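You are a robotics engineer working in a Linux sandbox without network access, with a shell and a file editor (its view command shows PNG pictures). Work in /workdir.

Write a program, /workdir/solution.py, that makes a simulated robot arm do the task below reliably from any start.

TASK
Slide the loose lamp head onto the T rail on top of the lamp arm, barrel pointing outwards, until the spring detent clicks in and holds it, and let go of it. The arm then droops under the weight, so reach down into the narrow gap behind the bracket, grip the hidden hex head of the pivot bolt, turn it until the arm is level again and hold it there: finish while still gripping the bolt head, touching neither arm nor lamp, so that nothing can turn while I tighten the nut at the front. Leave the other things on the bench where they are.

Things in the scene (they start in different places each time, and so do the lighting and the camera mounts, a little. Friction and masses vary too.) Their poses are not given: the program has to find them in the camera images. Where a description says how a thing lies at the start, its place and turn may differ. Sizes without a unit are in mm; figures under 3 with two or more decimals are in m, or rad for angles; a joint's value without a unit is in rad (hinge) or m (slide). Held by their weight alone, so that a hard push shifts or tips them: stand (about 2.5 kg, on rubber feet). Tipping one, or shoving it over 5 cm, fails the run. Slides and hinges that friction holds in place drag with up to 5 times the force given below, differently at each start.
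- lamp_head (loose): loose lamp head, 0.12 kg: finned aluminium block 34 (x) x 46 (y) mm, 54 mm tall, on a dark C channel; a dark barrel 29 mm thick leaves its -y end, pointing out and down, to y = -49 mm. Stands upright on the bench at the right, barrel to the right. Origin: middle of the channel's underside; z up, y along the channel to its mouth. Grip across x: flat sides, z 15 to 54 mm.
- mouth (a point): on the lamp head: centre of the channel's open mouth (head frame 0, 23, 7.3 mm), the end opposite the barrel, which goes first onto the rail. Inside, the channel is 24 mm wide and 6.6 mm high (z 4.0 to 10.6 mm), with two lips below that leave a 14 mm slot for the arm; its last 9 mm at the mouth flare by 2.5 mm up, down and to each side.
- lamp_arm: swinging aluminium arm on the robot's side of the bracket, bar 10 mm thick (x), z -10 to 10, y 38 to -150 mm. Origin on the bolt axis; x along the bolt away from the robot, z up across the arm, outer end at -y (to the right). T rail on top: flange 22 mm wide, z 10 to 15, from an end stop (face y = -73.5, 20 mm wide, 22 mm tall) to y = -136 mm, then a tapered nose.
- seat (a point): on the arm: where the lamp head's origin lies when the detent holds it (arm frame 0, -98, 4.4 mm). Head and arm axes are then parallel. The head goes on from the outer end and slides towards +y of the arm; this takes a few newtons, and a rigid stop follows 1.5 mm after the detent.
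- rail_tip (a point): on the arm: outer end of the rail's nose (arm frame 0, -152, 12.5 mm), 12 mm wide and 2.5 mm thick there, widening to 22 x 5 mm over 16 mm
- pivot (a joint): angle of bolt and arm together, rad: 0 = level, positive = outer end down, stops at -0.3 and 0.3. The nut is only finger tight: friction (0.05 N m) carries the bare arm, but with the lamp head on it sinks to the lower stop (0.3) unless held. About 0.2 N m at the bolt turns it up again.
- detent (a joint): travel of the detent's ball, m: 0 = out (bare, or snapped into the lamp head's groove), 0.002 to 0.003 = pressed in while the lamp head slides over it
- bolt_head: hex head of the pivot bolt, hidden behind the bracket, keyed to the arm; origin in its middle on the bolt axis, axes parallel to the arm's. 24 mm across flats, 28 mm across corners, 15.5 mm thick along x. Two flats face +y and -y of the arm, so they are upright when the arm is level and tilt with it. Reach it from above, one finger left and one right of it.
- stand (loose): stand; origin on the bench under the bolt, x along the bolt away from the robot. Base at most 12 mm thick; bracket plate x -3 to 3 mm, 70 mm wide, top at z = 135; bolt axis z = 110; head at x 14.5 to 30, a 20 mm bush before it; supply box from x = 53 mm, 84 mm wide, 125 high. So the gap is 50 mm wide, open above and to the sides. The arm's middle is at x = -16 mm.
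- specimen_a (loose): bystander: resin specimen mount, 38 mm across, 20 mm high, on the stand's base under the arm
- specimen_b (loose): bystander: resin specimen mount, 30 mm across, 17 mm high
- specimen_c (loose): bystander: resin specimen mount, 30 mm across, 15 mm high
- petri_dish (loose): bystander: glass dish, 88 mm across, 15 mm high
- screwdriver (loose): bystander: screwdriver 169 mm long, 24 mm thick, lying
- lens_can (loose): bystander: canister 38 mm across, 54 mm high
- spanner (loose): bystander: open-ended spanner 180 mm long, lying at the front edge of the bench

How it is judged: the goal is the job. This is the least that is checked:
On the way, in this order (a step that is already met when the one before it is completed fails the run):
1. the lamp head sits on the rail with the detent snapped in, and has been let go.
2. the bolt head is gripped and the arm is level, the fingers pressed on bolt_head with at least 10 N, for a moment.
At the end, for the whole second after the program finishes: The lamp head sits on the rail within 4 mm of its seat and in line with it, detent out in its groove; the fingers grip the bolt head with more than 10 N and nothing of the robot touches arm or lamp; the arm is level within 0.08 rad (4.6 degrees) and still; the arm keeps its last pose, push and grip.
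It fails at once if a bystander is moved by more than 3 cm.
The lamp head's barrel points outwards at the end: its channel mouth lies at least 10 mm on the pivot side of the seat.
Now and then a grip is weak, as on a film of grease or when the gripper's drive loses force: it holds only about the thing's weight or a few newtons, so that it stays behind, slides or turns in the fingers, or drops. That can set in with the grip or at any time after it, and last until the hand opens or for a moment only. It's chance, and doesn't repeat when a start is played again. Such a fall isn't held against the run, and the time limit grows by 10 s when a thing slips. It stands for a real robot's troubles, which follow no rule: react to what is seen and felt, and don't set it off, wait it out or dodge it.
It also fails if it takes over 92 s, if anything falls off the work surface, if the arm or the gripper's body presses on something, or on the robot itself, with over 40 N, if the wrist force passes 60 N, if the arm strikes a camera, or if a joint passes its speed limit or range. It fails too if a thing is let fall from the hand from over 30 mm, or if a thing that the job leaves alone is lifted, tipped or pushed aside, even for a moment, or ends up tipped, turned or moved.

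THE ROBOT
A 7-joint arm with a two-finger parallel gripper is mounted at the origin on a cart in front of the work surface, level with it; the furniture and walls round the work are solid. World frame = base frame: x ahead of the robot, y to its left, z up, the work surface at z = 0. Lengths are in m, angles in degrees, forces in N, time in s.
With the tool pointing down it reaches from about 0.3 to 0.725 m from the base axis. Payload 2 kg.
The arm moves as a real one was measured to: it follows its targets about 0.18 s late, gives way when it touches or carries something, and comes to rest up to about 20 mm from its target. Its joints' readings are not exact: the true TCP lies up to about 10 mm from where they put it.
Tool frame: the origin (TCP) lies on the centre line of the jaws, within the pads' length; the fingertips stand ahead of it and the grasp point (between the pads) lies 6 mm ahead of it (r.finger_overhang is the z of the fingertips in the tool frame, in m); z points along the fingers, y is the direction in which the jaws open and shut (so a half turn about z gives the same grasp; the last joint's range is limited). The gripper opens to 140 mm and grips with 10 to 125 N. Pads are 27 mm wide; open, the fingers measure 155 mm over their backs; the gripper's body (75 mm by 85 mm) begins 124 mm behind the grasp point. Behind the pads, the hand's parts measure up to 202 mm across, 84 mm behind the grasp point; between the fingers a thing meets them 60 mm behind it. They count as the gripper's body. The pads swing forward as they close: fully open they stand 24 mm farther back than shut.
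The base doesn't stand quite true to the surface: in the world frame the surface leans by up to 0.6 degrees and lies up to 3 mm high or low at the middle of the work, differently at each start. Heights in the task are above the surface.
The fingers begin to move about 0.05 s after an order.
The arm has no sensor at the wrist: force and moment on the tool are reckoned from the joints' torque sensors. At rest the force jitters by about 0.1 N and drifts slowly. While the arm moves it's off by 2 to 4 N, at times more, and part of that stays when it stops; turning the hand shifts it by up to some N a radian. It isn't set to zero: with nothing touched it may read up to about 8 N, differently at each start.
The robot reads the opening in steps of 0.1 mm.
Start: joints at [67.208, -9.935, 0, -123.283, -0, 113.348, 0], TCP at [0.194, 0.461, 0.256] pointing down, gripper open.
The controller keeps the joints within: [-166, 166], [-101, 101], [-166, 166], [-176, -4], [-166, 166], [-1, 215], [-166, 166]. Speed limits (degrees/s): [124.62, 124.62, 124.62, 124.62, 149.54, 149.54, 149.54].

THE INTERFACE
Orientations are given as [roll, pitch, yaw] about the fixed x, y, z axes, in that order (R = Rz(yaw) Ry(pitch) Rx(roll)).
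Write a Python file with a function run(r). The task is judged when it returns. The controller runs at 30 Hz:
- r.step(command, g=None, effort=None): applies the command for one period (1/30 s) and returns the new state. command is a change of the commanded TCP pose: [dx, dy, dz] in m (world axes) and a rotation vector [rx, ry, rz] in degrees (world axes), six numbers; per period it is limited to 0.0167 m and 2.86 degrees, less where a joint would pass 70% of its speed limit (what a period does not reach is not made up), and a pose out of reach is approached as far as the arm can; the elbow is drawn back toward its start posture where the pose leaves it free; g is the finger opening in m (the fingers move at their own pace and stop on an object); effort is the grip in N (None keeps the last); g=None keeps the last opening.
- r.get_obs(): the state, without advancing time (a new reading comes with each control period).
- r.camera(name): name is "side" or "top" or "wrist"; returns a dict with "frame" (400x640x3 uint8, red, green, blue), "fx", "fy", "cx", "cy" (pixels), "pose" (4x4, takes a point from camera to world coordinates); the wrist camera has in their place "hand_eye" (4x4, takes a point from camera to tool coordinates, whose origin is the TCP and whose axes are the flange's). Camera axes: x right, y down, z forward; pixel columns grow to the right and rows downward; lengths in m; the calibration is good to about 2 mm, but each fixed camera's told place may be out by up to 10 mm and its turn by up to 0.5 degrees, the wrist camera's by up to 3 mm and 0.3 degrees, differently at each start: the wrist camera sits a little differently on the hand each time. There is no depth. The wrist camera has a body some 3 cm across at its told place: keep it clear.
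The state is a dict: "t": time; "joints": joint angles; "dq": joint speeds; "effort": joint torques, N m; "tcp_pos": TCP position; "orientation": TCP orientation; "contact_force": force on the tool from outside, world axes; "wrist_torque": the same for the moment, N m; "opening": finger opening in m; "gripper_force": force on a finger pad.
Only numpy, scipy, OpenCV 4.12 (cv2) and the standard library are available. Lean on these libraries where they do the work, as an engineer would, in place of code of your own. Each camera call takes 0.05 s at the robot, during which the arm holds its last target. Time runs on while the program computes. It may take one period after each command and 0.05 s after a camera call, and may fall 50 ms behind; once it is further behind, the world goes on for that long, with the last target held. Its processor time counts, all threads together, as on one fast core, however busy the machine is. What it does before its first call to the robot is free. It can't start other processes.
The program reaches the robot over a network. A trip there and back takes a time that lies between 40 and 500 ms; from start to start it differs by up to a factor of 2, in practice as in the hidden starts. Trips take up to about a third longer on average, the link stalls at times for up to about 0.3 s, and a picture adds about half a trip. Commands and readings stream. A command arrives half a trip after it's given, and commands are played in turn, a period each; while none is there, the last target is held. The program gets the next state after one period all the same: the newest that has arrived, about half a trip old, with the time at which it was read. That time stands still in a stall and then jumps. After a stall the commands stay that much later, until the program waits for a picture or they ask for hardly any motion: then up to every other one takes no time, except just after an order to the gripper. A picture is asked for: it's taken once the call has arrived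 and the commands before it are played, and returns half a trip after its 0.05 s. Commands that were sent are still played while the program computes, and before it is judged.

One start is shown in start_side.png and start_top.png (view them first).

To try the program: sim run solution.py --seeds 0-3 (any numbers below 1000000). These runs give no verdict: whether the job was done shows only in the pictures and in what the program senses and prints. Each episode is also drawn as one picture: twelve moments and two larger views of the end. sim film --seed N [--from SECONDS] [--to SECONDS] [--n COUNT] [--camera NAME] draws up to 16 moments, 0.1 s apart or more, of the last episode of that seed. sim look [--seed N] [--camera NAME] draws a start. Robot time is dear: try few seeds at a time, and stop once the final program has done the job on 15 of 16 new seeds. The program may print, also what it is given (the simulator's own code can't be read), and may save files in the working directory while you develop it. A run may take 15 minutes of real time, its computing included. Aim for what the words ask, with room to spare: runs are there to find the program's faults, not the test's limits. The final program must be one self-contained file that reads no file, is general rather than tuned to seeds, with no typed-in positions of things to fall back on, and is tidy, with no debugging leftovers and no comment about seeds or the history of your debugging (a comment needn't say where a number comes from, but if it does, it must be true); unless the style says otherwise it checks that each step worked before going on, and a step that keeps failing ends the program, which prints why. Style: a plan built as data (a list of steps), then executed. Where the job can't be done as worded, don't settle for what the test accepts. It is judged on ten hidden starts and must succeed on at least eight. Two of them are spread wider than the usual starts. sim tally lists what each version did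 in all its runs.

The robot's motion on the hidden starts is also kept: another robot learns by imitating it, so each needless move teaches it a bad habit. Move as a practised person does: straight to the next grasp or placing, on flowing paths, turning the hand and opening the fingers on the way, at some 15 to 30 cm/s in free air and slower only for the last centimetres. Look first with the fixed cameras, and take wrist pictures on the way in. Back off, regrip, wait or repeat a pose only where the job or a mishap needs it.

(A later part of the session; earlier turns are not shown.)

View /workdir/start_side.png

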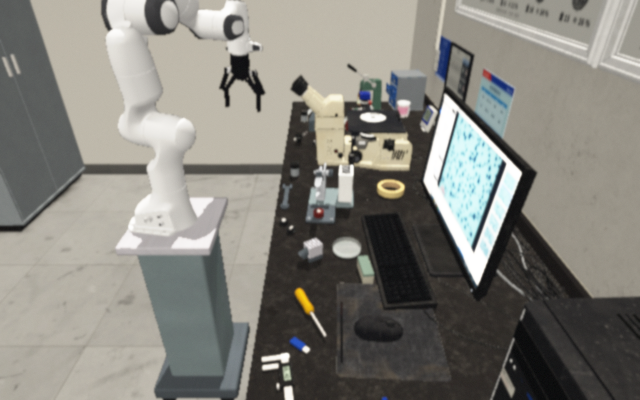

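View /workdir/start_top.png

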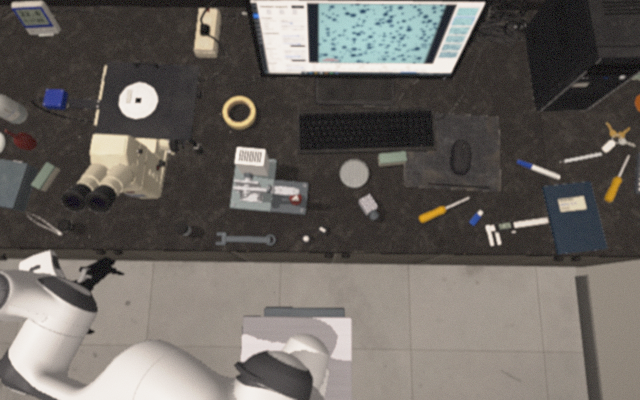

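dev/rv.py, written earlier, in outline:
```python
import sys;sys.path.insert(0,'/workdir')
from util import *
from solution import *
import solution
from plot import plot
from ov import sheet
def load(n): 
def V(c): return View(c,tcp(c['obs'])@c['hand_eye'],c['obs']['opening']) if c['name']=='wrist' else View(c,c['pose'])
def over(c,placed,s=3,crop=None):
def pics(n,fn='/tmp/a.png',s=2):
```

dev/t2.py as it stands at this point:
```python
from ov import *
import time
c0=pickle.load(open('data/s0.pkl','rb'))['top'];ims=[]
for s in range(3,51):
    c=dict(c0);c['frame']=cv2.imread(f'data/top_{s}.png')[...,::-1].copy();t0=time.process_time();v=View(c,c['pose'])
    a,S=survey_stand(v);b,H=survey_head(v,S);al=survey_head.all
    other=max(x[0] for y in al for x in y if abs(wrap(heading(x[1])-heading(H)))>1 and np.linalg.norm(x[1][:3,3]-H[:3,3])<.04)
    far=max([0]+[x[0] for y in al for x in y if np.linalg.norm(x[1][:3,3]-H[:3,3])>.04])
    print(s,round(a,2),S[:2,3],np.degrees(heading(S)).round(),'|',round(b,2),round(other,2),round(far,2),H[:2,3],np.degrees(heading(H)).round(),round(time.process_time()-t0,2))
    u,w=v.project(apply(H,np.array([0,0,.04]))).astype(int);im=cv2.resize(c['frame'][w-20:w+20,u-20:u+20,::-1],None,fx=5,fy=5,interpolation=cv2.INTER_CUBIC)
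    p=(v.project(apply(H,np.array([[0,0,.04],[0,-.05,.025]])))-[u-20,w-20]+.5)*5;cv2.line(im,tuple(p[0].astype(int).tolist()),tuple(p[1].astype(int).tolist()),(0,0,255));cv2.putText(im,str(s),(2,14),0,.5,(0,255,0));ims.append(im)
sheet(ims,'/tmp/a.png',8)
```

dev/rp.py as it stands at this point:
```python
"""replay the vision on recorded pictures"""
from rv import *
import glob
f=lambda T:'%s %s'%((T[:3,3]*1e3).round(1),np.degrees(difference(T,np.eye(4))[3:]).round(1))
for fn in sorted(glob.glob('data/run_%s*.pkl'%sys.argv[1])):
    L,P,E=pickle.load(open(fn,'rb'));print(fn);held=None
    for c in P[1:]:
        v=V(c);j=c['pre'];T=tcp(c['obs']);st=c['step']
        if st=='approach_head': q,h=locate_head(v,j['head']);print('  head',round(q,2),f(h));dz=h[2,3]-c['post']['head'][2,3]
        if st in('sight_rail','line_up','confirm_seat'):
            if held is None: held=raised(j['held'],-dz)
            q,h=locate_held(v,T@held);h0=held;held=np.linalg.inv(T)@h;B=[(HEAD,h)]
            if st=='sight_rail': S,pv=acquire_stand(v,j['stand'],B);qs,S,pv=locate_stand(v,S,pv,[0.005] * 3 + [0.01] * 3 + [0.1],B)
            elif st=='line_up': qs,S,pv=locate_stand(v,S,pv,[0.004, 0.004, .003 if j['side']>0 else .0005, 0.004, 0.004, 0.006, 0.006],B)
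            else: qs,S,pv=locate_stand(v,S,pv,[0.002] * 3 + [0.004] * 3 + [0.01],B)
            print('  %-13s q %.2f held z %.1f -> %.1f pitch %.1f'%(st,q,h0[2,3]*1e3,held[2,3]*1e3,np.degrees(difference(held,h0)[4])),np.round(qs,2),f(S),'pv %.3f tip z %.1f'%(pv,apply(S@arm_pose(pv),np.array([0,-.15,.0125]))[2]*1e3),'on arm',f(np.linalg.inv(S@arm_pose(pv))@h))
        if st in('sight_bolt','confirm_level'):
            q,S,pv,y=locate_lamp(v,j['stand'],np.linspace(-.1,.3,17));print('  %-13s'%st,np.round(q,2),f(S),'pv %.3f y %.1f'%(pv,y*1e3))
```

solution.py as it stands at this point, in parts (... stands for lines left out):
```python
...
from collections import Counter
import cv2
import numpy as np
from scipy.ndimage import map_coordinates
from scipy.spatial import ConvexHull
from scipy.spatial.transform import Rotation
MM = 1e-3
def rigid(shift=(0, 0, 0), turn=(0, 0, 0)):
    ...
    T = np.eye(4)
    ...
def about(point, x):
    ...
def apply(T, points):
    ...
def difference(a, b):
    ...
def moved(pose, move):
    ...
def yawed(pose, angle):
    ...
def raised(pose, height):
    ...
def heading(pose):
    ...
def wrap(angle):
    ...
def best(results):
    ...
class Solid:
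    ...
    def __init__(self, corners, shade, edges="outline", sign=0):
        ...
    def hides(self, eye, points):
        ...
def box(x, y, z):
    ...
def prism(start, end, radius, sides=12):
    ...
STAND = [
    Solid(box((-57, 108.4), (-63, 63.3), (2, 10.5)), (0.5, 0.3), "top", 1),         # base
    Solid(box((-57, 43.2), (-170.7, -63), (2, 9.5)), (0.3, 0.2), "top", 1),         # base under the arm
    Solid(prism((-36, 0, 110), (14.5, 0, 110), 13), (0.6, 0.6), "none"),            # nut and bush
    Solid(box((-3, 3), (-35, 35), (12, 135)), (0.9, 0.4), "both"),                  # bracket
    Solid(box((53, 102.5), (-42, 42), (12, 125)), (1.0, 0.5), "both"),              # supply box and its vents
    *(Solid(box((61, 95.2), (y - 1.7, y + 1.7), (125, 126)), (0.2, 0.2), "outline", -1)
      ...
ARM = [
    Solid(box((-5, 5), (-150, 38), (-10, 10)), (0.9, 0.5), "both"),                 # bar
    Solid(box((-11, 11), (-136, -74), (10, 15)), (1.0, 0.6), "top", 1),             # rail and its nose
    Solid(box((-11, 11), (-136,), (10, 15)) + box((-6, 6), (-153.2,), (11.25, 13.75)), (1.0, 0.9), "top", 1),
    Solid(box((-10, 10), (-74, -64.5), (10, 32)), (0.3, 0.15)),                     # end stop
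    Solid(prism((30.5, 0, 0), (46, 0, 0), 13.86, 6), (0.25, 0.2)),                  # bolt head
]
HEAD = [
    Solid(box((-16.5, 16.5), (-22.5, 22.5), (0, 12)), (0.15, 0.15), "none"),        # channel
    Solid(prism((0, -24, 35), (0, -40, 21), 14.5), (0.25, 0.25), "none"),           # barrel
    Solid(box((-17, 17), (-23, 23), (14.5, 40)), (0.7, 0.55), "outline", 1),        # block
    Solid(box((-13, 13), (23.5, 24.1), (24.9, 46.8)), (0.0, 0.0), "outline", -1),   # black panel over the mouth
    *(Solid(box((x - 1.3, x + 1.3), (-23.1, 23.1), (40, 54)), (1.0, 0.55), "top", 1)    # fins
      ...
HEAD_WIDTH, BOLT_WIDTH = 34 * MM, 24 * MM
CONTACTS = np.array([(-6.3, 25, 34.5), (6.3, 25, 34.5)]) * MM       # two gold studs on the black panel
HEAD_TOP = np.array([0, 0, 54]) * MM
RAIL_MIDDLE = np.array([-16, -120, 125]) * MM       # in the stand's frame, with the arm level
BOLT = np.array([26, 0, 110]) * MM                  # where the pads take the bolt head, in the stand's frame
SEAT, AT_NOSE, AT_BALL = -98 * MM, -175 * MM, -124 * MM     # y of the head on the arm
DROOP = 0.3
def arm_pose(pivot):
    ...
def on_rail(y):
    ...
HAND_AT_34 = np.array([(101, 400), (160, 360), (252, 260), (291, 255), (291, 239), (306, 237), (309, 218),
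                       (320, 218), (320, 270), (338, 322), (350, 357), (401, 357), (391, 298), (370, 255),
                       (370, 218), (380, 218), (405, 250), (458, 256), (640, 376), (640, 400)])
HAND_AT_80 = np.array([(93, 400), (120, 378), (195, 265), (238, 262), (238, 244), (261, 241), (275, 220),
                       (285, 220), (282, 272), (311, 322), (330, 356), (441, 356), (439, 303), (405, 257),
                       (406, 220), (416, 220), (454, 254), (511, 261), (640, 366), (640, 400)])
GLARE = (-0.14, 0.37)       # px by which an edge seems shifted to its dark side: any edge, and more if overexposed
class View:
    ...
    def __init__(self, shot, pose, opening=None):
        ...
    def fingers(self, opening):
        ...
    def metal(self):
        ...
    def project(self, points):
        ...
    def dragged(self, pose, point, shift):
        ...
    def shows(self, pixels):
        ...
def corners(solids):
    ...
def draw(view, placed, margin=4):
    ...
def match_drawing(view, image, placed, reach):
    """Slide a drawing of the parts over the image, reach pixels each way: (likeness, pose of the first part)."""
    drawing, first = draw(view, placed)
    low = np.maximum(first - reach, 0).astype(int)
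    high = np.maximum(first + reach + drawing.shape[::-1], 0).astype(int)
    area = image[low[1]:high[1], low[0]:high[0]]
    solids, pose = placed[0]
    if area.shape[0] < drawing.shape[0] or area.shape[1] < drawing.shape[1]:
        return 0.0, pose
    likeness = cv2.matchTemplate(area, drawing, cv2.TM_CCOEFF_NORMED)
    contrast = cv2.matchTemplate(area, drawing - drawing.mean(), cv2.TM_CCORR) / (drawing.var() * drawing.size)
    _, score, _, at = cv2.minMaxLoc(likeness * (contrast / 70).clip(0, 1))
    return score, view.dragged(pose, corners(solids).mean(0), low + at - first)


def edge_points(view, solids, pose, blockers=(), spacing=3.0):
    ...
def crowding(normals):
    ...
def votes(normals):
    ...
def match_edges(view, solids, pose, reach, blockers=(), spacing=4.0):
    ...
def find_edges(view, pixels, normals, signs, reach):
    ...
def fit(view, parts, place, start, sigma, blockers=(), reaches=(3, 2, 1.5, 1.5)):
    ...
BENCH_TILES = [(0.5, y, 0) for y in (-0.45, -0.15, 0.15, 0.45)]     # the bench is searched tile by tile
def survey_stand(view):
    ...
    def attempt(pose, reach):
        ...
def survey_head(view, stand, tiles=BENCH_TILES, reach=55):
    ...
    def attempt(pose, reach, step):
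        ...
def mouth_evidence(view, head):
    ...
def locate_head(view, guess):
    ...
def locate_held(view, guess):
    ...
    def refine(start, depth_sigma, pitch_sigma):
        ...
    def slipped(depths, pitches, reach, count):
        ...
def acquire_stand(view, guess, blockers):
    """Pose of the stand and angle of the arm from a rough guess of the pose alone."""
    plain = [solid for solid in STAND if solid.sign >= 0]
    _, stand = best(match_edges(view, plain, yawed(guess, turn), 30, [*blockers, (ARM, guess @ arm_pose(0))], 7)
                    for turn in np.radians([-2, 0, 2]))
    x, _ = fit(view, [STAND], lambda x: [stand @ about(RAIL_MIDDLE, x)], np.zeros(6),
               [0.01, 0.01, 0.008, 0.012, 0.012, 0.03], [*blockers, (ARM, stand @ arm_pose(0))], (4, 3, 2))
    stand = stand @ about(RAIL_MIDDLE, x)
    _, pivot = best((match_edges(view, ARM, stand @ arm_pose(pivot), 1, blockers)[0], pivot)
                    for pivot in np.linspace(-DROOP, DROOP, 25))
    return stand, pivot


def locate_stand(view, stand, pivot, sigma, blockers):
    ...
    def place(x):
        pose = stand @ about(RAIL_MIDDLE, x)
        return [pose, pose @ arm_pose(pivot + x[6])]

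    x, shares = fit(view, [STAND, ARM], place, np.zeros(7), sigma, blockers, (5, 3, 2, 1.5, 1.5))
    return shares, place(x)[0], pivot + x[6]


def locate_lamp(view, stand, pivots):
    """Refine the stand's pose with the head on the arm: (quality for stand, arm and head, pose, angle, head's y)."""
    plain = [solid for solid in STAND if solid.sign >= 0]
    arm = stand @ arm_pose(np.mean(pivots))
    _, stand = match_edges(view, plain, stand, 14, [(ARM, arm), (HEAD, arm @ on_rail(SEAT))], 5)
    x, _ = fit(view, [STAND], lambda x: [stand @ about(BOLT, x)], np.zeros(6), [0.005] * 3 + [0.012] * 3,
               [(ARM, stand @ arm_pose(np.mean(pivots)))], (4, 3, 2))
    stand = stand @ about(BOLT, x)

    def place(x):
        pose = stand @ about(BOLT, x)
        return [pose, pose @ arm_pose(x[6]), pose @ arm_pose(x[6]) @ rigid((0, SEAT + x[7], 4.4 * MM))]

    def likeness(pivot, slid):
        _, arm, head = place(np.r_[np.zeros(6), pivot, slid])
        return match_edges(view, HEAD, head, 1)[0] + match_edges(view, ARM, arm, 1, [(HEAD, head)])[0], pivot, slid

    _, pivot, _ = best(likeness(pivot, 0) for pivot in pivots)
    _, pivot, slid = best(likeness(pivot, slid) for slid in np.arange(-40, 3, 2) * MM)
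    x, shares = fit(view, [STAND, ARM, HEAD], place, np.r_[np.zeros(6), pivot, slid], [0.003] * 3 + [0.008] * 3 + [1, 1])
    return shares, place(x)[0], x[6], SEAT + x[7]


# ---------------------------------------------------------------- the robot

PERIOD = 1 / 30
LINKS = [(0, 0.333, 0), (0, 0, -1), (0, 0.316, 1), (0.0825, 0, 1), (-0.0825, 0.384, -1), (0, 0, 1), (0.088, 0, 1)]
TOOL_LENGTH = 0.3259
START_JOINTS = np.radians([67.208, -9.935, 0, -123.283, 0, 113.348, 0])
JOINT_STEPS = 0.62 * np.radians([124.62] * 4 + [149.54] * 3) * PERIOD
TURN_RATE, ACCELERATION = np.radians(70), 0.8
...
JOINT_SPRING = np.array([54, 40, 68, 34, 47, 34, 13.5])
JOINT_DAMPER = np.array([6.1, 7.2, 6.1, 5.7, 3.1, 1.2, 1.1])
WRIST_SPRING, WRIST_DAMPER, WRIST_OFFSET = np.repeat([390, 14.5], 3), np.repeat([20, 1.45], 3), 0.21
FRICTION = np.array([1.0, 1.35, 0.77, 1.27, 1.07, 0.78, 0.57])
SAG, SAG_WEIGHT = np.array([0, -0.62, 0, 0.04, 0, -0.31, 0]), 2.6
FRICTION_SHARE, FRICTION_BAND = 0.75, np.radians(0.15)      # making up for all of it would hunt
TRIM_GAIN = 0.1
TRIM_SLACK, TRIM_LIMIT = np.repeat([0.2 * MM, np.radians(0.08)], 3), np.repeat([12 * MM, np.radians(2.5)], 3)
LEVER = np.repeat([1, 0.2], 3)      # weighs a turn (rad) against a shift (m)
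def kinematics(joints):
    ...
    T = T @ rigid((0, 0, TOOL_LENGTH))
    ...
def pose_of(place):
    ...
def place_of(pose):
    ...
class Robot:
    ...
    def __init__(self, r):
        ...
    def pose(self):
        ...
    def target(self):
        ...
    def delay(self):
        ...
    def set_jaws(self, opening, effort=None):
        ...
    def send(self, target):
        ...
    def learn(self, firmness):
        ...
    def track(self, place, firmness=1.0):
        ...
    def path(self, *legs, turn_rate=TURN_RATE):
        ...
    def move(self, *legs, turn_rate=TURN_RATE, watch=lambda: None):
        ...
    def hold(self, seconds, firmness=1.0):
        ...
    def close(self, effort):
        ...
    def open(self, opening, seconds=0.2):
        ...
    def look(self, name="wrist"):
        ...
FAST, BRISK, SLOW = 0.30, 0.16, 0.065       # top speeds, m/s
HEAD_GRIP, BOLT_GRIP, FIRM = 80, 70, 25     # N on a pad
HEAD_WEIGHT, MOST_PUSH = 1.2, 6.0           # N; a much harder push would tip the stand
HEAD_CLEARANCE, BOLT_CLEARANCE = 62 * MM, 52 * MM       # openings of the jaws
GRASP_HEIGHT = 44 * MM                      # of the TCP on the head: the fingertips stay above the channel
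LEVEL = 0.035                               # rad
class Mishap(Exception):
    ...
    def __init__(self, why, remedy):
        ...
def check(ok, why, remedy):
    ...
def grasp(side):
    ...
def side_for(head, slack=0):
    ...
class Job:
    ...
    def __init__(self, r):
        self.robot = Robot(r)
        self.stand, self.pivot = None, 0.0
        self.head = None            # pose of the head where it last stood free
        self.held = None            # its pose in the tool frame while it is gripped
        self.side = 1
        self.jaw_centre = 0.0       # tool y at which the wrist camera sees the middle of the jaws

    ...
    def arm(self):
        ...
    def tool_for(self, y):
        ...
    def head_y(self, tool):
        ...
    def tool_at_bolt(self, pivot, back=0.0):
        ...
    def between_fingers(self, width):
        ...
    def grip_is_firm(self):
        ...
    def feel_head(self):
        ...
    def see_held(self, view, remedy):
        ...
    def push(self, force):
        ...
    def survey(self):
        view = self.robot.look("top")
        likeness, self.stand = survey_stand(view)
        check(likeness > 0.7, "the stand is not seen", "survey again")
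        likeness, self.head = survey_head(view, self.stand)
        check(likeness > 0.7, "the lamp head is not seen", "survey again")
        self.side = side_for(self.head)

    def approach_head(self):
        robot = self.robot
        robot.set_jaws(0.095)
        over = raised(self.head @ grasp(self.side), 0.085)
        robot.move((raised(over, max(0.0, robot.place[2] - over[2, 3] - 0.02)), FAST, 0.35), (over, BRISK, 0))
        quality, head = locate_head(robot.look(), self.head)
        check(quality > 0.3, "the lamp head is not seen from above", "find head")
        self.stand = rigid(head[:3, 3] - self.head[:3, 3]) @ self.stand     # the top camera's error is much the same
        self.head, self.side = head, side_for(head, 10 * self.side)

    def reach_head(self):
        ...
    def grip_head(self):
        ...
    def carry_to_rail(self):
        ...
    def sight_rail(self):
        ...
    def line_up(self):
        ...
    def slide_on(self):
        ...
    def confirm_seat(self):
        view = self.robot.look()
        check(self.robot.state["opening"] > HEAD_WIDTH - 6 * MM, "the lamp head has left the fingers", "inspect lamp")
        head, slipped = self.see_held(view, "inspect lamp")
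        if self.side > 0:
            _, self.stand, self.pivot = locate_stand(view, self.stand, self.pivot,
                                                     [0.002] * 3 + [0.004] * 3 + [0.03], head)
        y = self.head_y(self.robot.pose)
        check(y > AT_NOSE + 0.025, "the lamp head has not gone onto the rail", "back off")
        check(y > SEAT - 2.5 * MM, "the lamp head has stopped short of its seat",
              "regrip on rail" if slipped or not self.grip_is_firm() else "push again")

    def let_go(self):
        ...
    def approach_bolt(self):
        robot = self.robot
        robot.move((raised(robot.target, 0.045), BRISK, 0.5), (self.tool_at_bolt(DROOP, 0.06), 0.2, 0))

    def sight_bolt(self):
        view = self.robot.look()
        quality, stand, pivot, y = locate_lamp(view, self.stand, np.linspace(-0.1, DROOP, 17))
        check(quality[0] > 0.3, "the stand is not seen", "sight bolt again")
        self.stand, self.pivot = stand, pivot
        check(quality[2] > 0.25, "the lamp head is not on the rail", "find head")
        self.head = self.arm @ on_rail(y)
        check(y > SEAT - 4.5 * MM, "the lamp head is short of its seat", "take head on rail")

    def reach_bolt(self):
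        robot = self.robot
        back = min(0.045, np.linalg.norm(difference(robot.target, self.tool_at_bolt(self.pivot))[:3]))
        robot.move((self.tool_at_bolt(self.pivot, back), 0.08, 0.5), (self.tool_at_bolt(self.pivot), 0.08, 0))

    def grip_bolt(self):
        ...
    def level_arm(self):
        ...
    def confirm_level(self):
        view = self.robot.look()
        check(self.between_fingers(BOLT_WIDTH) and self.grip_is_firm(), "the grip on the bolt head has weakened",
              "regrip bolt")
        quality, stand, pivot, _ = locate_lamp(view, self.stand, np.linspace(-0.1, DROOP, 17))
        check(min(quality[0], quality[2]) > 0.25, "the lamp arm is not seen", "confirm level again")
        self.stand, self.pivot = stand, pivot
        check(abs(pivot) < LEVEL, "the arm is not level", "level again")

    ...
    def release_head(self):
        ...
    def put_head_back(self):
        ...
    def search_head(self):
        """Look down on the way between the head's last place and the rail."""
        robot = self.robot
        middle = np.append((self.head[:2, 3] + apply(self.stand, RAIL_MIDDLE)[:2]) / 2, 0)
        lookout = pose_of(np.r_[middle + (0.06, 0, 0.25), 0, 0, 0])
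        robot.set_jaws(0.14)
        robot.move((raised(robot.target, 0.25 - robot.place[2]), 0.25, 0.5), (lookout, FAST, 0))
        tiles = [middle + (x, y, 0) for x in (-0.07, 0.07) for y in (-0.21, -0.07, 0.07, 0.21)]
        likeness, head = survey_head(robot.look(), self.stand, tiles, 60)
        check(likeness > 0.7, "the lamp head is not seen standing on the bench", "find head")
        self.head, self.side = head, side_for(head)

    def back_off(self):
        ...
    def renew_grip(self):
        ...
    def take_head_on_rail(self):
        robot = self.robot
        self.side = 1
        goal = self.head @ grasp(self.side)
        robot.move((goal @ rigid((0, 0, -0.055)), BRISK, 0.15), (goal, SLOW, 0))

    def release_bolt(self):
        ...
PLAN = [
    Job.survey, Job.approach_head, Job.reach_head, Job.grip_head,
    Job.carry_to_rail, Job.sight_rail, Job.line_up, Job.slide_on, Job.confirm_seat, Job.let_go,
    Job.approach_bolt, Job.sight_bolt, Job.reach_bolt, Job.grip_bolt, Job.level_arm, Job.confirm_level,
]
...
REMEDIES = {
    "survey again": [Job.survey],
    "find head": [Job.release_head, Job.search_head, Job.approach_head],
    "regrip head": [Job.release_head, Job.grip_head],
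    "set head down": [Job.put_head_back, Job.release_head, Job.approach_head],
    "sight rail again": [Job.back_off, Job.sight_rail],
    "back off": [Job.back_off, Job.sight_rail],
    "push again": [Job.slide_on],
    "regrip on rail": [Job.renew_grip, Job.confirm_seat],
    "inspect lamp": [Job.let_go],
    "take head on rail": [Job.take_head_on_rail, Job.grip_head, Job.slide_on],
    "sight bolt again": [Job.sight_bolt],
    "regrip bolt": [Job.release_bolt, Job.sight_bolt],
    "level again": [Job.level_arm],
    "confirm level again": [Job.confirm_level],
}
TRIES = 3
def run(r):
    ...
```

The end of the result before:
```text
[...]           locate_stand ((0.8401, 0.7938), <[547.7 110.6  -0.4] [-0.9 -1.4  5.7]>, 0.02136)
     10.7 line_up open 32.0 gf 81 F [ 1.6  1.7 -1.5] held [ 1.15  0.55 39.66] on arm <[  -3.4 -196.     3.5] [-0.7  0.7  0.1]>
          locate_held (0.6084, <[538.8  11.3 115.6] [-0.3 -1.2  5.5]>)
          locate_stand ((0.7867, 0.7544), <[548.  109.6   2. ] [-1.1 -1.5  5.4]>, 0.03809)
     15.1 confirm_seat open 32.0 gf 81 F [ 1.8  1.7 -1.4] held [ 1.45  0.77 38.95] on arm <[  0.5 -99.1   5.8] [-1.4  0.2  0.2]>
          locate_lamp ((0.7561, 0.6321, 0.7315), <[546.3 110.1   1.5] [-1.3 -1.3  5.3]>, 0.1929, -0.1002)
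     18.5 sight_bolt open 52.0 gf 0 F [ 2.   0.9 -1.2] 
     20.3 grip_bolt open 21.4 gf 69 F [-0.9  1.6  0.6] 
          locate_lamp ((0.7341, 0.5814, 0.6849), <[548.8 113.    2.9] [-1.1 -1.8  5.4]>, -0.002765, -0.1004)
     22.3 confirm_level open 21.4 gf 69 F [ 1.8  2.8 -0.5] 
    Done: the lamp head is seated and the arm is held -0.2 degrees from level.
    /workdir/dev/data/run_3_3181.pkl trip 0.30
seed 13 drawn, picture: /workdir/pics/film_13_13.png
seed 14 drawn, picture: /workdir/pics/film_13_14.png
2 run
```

```bash
cd /workdir/dev; python3 - <<'E'
from rv import *
L,P,E=load('3_5571');ims=[]
c=P[5];j=c['post'];A=j['stand']@arm_pose(j['pivot']);ims.append(over(c,[(ARM,A),(HEAD,A@rigid((0,-.0975,.0044)))],5,(130,110,330,260)))
for c in P[2:5]:
    j=c['post'];A=j['stand']@arm_pose(j['pivot']);ims.append(over(c,[(STAND,j['stand']),(ARM,A),(HEAD,tcp(c['obs'])@j['held'])],3,(220,120,560,400)))
sheet(ims,'/tmp/a.png',2)
E
```

View /tmp/a.png

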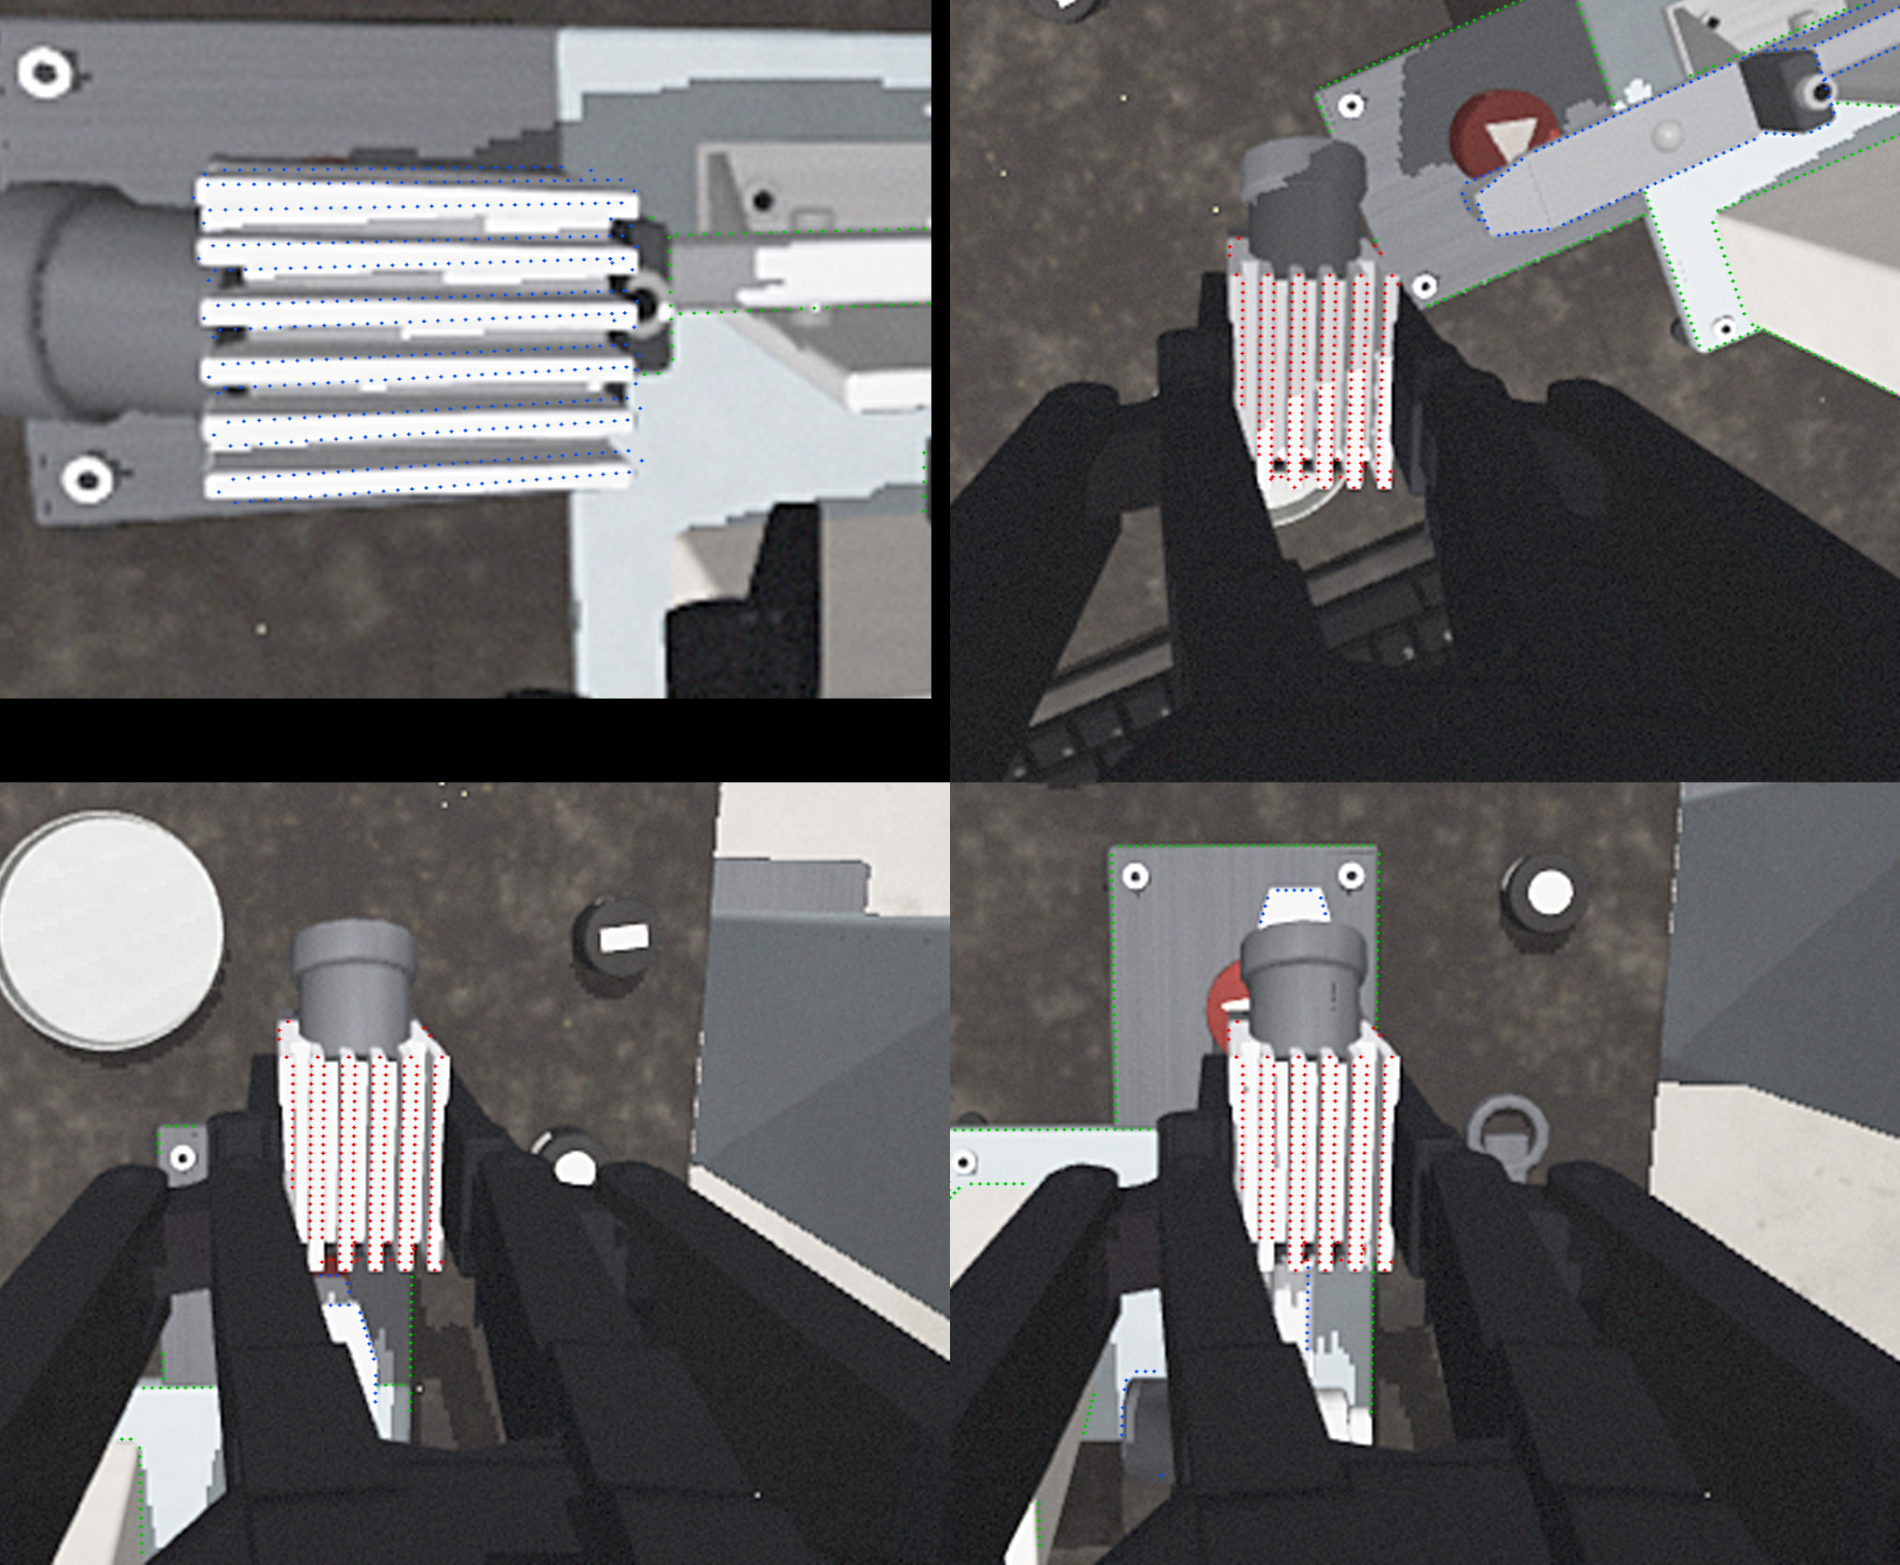

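```bash
cd /workdir; python3 - <<'E'
exec(open('dev/ed.py').read())
between('def locate_lamp(','# ---------------------------------------------------------------- the robot','''def locate_lamp(view, stand, pivot):
    """Refine the stand's pose with the head on the arm: (quality for stand, arm and head, pose, angle, head's pose)."""
    arm = stand @ arm_pose(pivot)
    _, stand = match_edges(view, PLAIN_STAND, stand, 14, [(ARM, arm), (HEAD, arm @ on_rail(SEAT))], 5)
    x, _ = fit(view, [STAND], lambda x: [stand @ about(BOLT, x)], np.zeros(6), [0.005] * 3 + [0.012] * 3,
               [(ARM, stand @ arm_pose(pivot))], (4, 3, 2))
    stand = stand @ about(BOLT, x)

    def likeness(pivot, y, skew):
        arm = stand @ arm_pose(pivot)
        head = yawed(arm @ on_rail(y), skew)
        return (match_edges(view, HEAD, head, (1, 2))[0] + match_edges(view, ARM, arm, 1, [(HEAD, head)])[0],
                pivot, y, skew)

    _, pivot, y, skew = best(likeness(pivot, SEAT - MM, 0) for pivot in np.linspace(-0.15, DROOP, 19))
    _, pivot, y, skew = best(likeness(pivot, y, skew) for skew in (-0.03, 0, 0.03))
    _, pivot, y, skew = best(likeness(pivot, y, skew) for y in SEAT + np.arange(-41, 2, 2) * MM)

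    def place(x):
        pose = stand @ about(BOLT, x)
        arm = pose @ arm_pose(pivot + x[6])
        return [pose, arm, arm @ on_rail(y) @ rigid(x[7:10], x[10:])]

    rail_play = [MM, 4 * MM, 0.7 * MM, 0.012, 0.02, 0.03]
    x, shares = fit(view, [STAND, ARM, HEAD], place, np.r_[np.zeros(12), skew],
                    [0.003] * 3 + [0.008] * 3 + [0.05] + rail_play)
    return shares, place(x)[0], pivot + x[6], y + x[8]


''')
rep("angle, head's pose)","angle, head's y)")
rep("    plain = [solid for solid in STAND if solid.sign >= 0]\n","")
rep("match_edges(view, plain, ","match_edges(view, PLAIN_STAND, ")
rep("ARM = [\n","PLAIN_STAND = STAND[:5]     # for searching: a row of vents also matches when it is one vent out\nARM = [\n")
rep("locate_lamp(view, self.stand, np.linspace(-0.1, DROOP, 17))\n        check(quality[0]","locate_lamp(view, self.stand, DROOP / 2)\n        check(quality[0]")
rep("locate_lamp(view, self.stand, np.linspace(-0.1, DROOP, 17))","locate_lamp(view, self.stand, 0.0)")
rep("(raised(robot.target, 0.045), BRISK, 0.5), (self.tool_at_bolt(DROOP, 0.06), 0.2, 0))","(raised(robot.target, 0.055), BRISK, 0.5), (self.tool_at_bolt(0, 0.075), 0.2, 0))")
rep("robot.move((self.tool_at_bolt(self.pivot, back), 0.08, 0.5), (self.tool_at_bolt(self.pivot), 0.08, 0))","robot.move((self.tool_at_bolt(self.pivot, back), 0.10, 0.5), (self.tool_at_bolt(self.pivot), 0.08, 0),\n                   turn_rate=np.radians(45))")
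rep('''        if self.side > 0:
            _, self.stand, self.pivot = locate_stand(view, self.stand, self.pivot,
                                                     [0.002] * 3 + [0.004] * 3 + [0.03], head)
''','''        _, self.stand, self.pivot = locate_stand(view, self.stand, self.pivot, [0.002] * 3 + [0.004] * 3 + [0.02], head)
''')
rep('''        self.stand = rigid(head[:3, 3] - self.head[:3, 3]) @ self.stand     # the top camera's error is much the same
''','''        if self.surveyed:       # the top camera's error is much the same for both parts
            self.stand, self.surveyed = rigid(head[:3, 3] - self.head[:3, 3]) @ self.stand, False
''')
rep("        self.side = side_for(self.head)\n\n    def approach","        self.side, self.surveyed = side_for(self.head), True\n\n    def approach")
rep("        self.head, self.side = head, side_for(head)\n","        self.head, self.side, self.surveyed = head, side_for(head), False\n")
rep("        self.side = 1\n        self.jaw","        self.surveyed = False       # whether the poses are still the top camera's\n        self.side = 1\n        self.jaw")
rep('''    likeness = cv2.matchTemplate(area, drawing, cv2.TM_CCOEFF_NORMED)
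''','''    near = cv2.dilate(np.float32(drawing > 0.1), cv2.getStructuringElement(cv2.MORPH_ELLIPSE, (7, 7)))
    likeness = np.nan_to_num(cv2.matchTemplate(area, drawing, cv2.TM_CCOEFF_NORMED, mask=near), posinf=0, neginf=0)
''')
save()
E
cd dev; sed -i "s/locate_lamp(v,j\['stand'\],np.linspace(-.1,.3,17))/locate_lamp(v,j['stand'],.15 if st=='sight_bolt' else 0)/; s/\[0.01\],B)/[0.02],B)/" rp.py; python3 rp.py 3 | grep -v "  head\|sight_rail\|line_up"; python3 rp.py 2 | grep "bolt\|level"
cat > t5.py <<'E'
from rv import *
import time
c0=pickle.load(open('data/s0.pkl','rb'))['top']
for s in range(3,51):
    c=dict(c0);c['frame']=cv2.imread(f'data/top_{s}.png')[...,::-1].copy();t0=time.process_time();v=View(c,c['pose'])
    a,S=survey_stand(v);b,H=survey_head(v,S);t0=time.process_time()-t0
    c['frame']=cv2.fillConvexPoly(c['frame'].copy(),cv2.convexHull(np.int32(v.project(apply(H,corners(HEAD)*1.3)))),(55,52,50));b2,H2=survey_head(View(c,c['pose']),S)
    print(s,round(a,2),round(b,2),np.degrees(heading(H)).round(),round(b2,2),H2[:2,3].round(2),round(t0,2),end=' | ' if s%3 else '\n')
E
python3 t5.py
```

```text
data/run_3_3181.pkl
  confirm_seat  q 0.61 held z 39.7 -> 38.9 pitch 0.6 [0.78 0.75] [548.  109.6   2.1] [-1.1 -1.5  5.4] pv 0.034 tip z 122.0 on arm [  0.5 -99.1   5.4] [-1.2  0.2  0.2]
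  sight_bolt    [0.75 0.66 0.76] [546.2 110.1   1.5] [-1.3 -1.3  5.3] pv 0.198 y -100.0
  confirm_level [0.78 0.57 0.82] [548.7 113.    3. ] [-1.1 -1.7  5.4] pv 0.003 y -100.7
data/run_3_4241.pkl
  confirm_seat  q 0.57 held z 43.3 -> 43.4 pitch -0.0 [0.8  0.77] [529.1 124.2   3.8] [-0.6 -0.8 -4.7] pv 0.065 tip z 117.7 on arm [ -1.  -98.2   4.3] [-1.6  0.1 -0.6]
  sight_bolt    [0.69 0.7  0.71] [527.3 126.3   3.5] [-0.6 -0.6 -4.9] pv 0.285 y -99.8
  confirm_level [0.77 0.58 0.73] [529.4 129.1   5.6] [-0.1 -1.  -4.7] pv 0.027 y -99.7
data/run_3_5571.pkl
  confirm_seat  q 0.71 held z 40.4 -> 40.1 pitch 0.1 [0.69 0.64] [519.4 130.8  -0.7] [-1.2 -2.1  1.1] pv -0.062 tip z 133.6 on arm [ -0.4 -98.5   4.5] [-0.2  0.3 -0.4]
  sight_bolt    [0.79 0.77 0.78] [515.  130.4  -1.4] [-1.2 -1.3  1. ] pv -0.060 y -98.6
data/run_3_8022.pkl
  confirm_seat  q 0.74 held z 41.3 -> 41.9 pitch 0.3 [0.81 0.39] [543.4 175.1   4.3] [-0.3 -1.6 -1.2] pv 0.036 tip z 121.5 on arm [  0.5 -97.6   6.1] [-0.4 -0.3  0.1]
  sight_bolt    [0.81 0.67 0.6 ] [540.6 178.7   5.4] [-0.3 -1.6 -1.4] pv 0.042 y -98.1
  confirm_level [0.86 0.67 0.84] [542.4 180.3   6.2] [-0.1 -2.1 -1.3] pv 0.014 y -98.5
  sight_bolt    [0.77 0.69 0.67] [503.1 126.2   0.6] [-1.  -1.9  0.5] pv 0.288 y -100.0
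  confirm_level [0.74 0.64 0.68] [504.4 129.8   3.3] [-0.3 -2.2  0.9] pv 0.006 y -99.9
  sight_bolt    [0.73 0.78 0.63] [566.  122.2   2.4] [-0.4 -1.4 -8.1] pv 0.125 y -99.8
  confirm_level [0.82 0.72 0.78] [567.5 123.1   3.8] [-0.1 -1.6 -7.8] pv 0.023 y -99.5
  sight_bolt    [0.75 0.58 0.81] [537.2 181.4   0.7] [-1.  -0.8  7. ] pv 0.295 y -99.8
  confirm_level [0.83 0.58 0.76] [538.7 184.2   3.5] [-0.5 -1.2  7.3] pv -0.001 y -99.9
3 0.9 0.97 0.0 0.74 [ 0.65 -0.26] 0.59
4 0.87 0.97 0.0 0.72 [ 0.63 -0.24] 0.58 | 5 0.88 0.98 40.0 0.71 [0.66 0.48] 0.57 | 6 0.89 0.96 -150.0 0.68 [ 0.64 -0.28] 0.57
7 0.87 0.97 -160.0 0.72 [ 0.66 -0.23] 0.54 | 8 0.89 0.96 -30.0 0.72 [0.63 0.5 ] 0.52 | 9 0.89 0.96 0.0 0.69 [ 0.62 -0.29] 0.52
10 0.9 0.98 20.0 0.71 [ 0.67 -0.24] 0.56 | 11 0.89 0.99 120.0 0.75 [0.67 0.47] 0.56 | 12 0.87 0.97 70.0 0.69 [ 0.63 -0.27] 0.54
13 0.92 0.97 -90.0 0.75 [ 0.66 -0.26] 0.58 | 14 0.92 0.97 50.0 0.71 [ 0.62 -0.28] 0.55 | 15 0.9 0.96 90.0 0.68 [ 0.63 -0.28] 0.57
16 0.9 0.96 -170.0 0.69 [ 0.64 -0.29] 0.58 | 17 0.87 0.98 50.0 0.71 [ 0.66 -0.26] 0.57 | 18 0.91 0.98 -50.0 0.74 [ 0.62 -0.27] 0.57
19 0.91 0.97 -10.0 0.73 [ 0.63 -0.25] 0.56 | 20 0.9 0.95 -150.0 0.76 [ 0.65 -0.26] 0.57 | 21 0.87 0.94 90.0 0.74 [0.66 0.48] 0.58
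22 0.88 0.98 30.0 0.72 [ 0.61 -0.26] 0.56 | 23 0.9 0.97 80.0 0.75 [ 0.66 -0.22] 0.53 | 24 0.85 0.96 -160.0 0.71 [ 0.65 -0.27] 0.56
25 0.88 0.97 -40.0 0.73 [ 0.66 -0.23] 0.54 | 26 0.91 0.97 -140.0 0.74 [ 0.62 -0.25] 0.54 | 27 0.89 0.97 120.0 0.73 [0.67 0.49] 0.56
28 0.9 0.98 140.0 0.72 [ 0.65 -0.23] 0.55 | 29 0.91 0.98 -40.0 0.74 [ 0.61 -0.26] 0.57 | 30 0.88 0.96 80.0 0.71 [ 0.65 -0.29] 0.56
31 0.87 0.96 -140.0 0.74 [0.64 0.49] 0.57 | 32 0.88 0.96 -80.0 0.69 [ 0.65 -0.26] 0.56 | 33 0.91 0.96 -160.0 0.71 [ 0.59 -0.3 ] 0.54
34 0.91 0.98 10.0 0.7 [ 0.66 -0.25] 0.52 | 35 0.87 0.96 80.0 0.73 [ 0.64 -0.25] 0.58 | 36 0.91 0.99 -70.0 0.72 [ 0.61 -0.27] 0.57
37 0.89 0.98 10.0 0.73 [ 0.63 -0.26] 0.53 | 38 0.87 0.97 -20.0 0.74 [ 0.6  -0.27] 0.53 | 39 0.9 0.98 150.0 0.71 [ 0.63 -0.28] 0.54
40 0.89 0.96 180.0 0.75 [ 0.6  -0.29] 0.54 | 41 0.89 0.98 -10.0 0.74 [ 0.61 -0.25] 0.56 | 42 0.88 0.99 130.0 0.73 [ 0.61 -0.26] 0.52
43 0.92 0.98 60.0 0.72 [0.68 0.49] 0.53 | 44 0.89 0.97 -60.0 0.7 [ 0.63 -0.29] 0.56 | 45 0.88 0.98 -40.0 0.75 [0.65 0.48] 0.55
46 0.92 0.97 10.0 0.72 [ 0.65 -0.27] 0.57 | 47 0.91 0.97 20.0 0.75 [ 0.63 -0.28] 0.55 | 48 0.88 0.95 170.0 0.75 [0.63 0.47] 0.55
49 0.92 0.97 0.0 0.73 [ 0.62 -0.27] 0.51 | 50 0.89 0.98 -50.0 0.74 [ 0.63 -0.26] 0.54 |
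```

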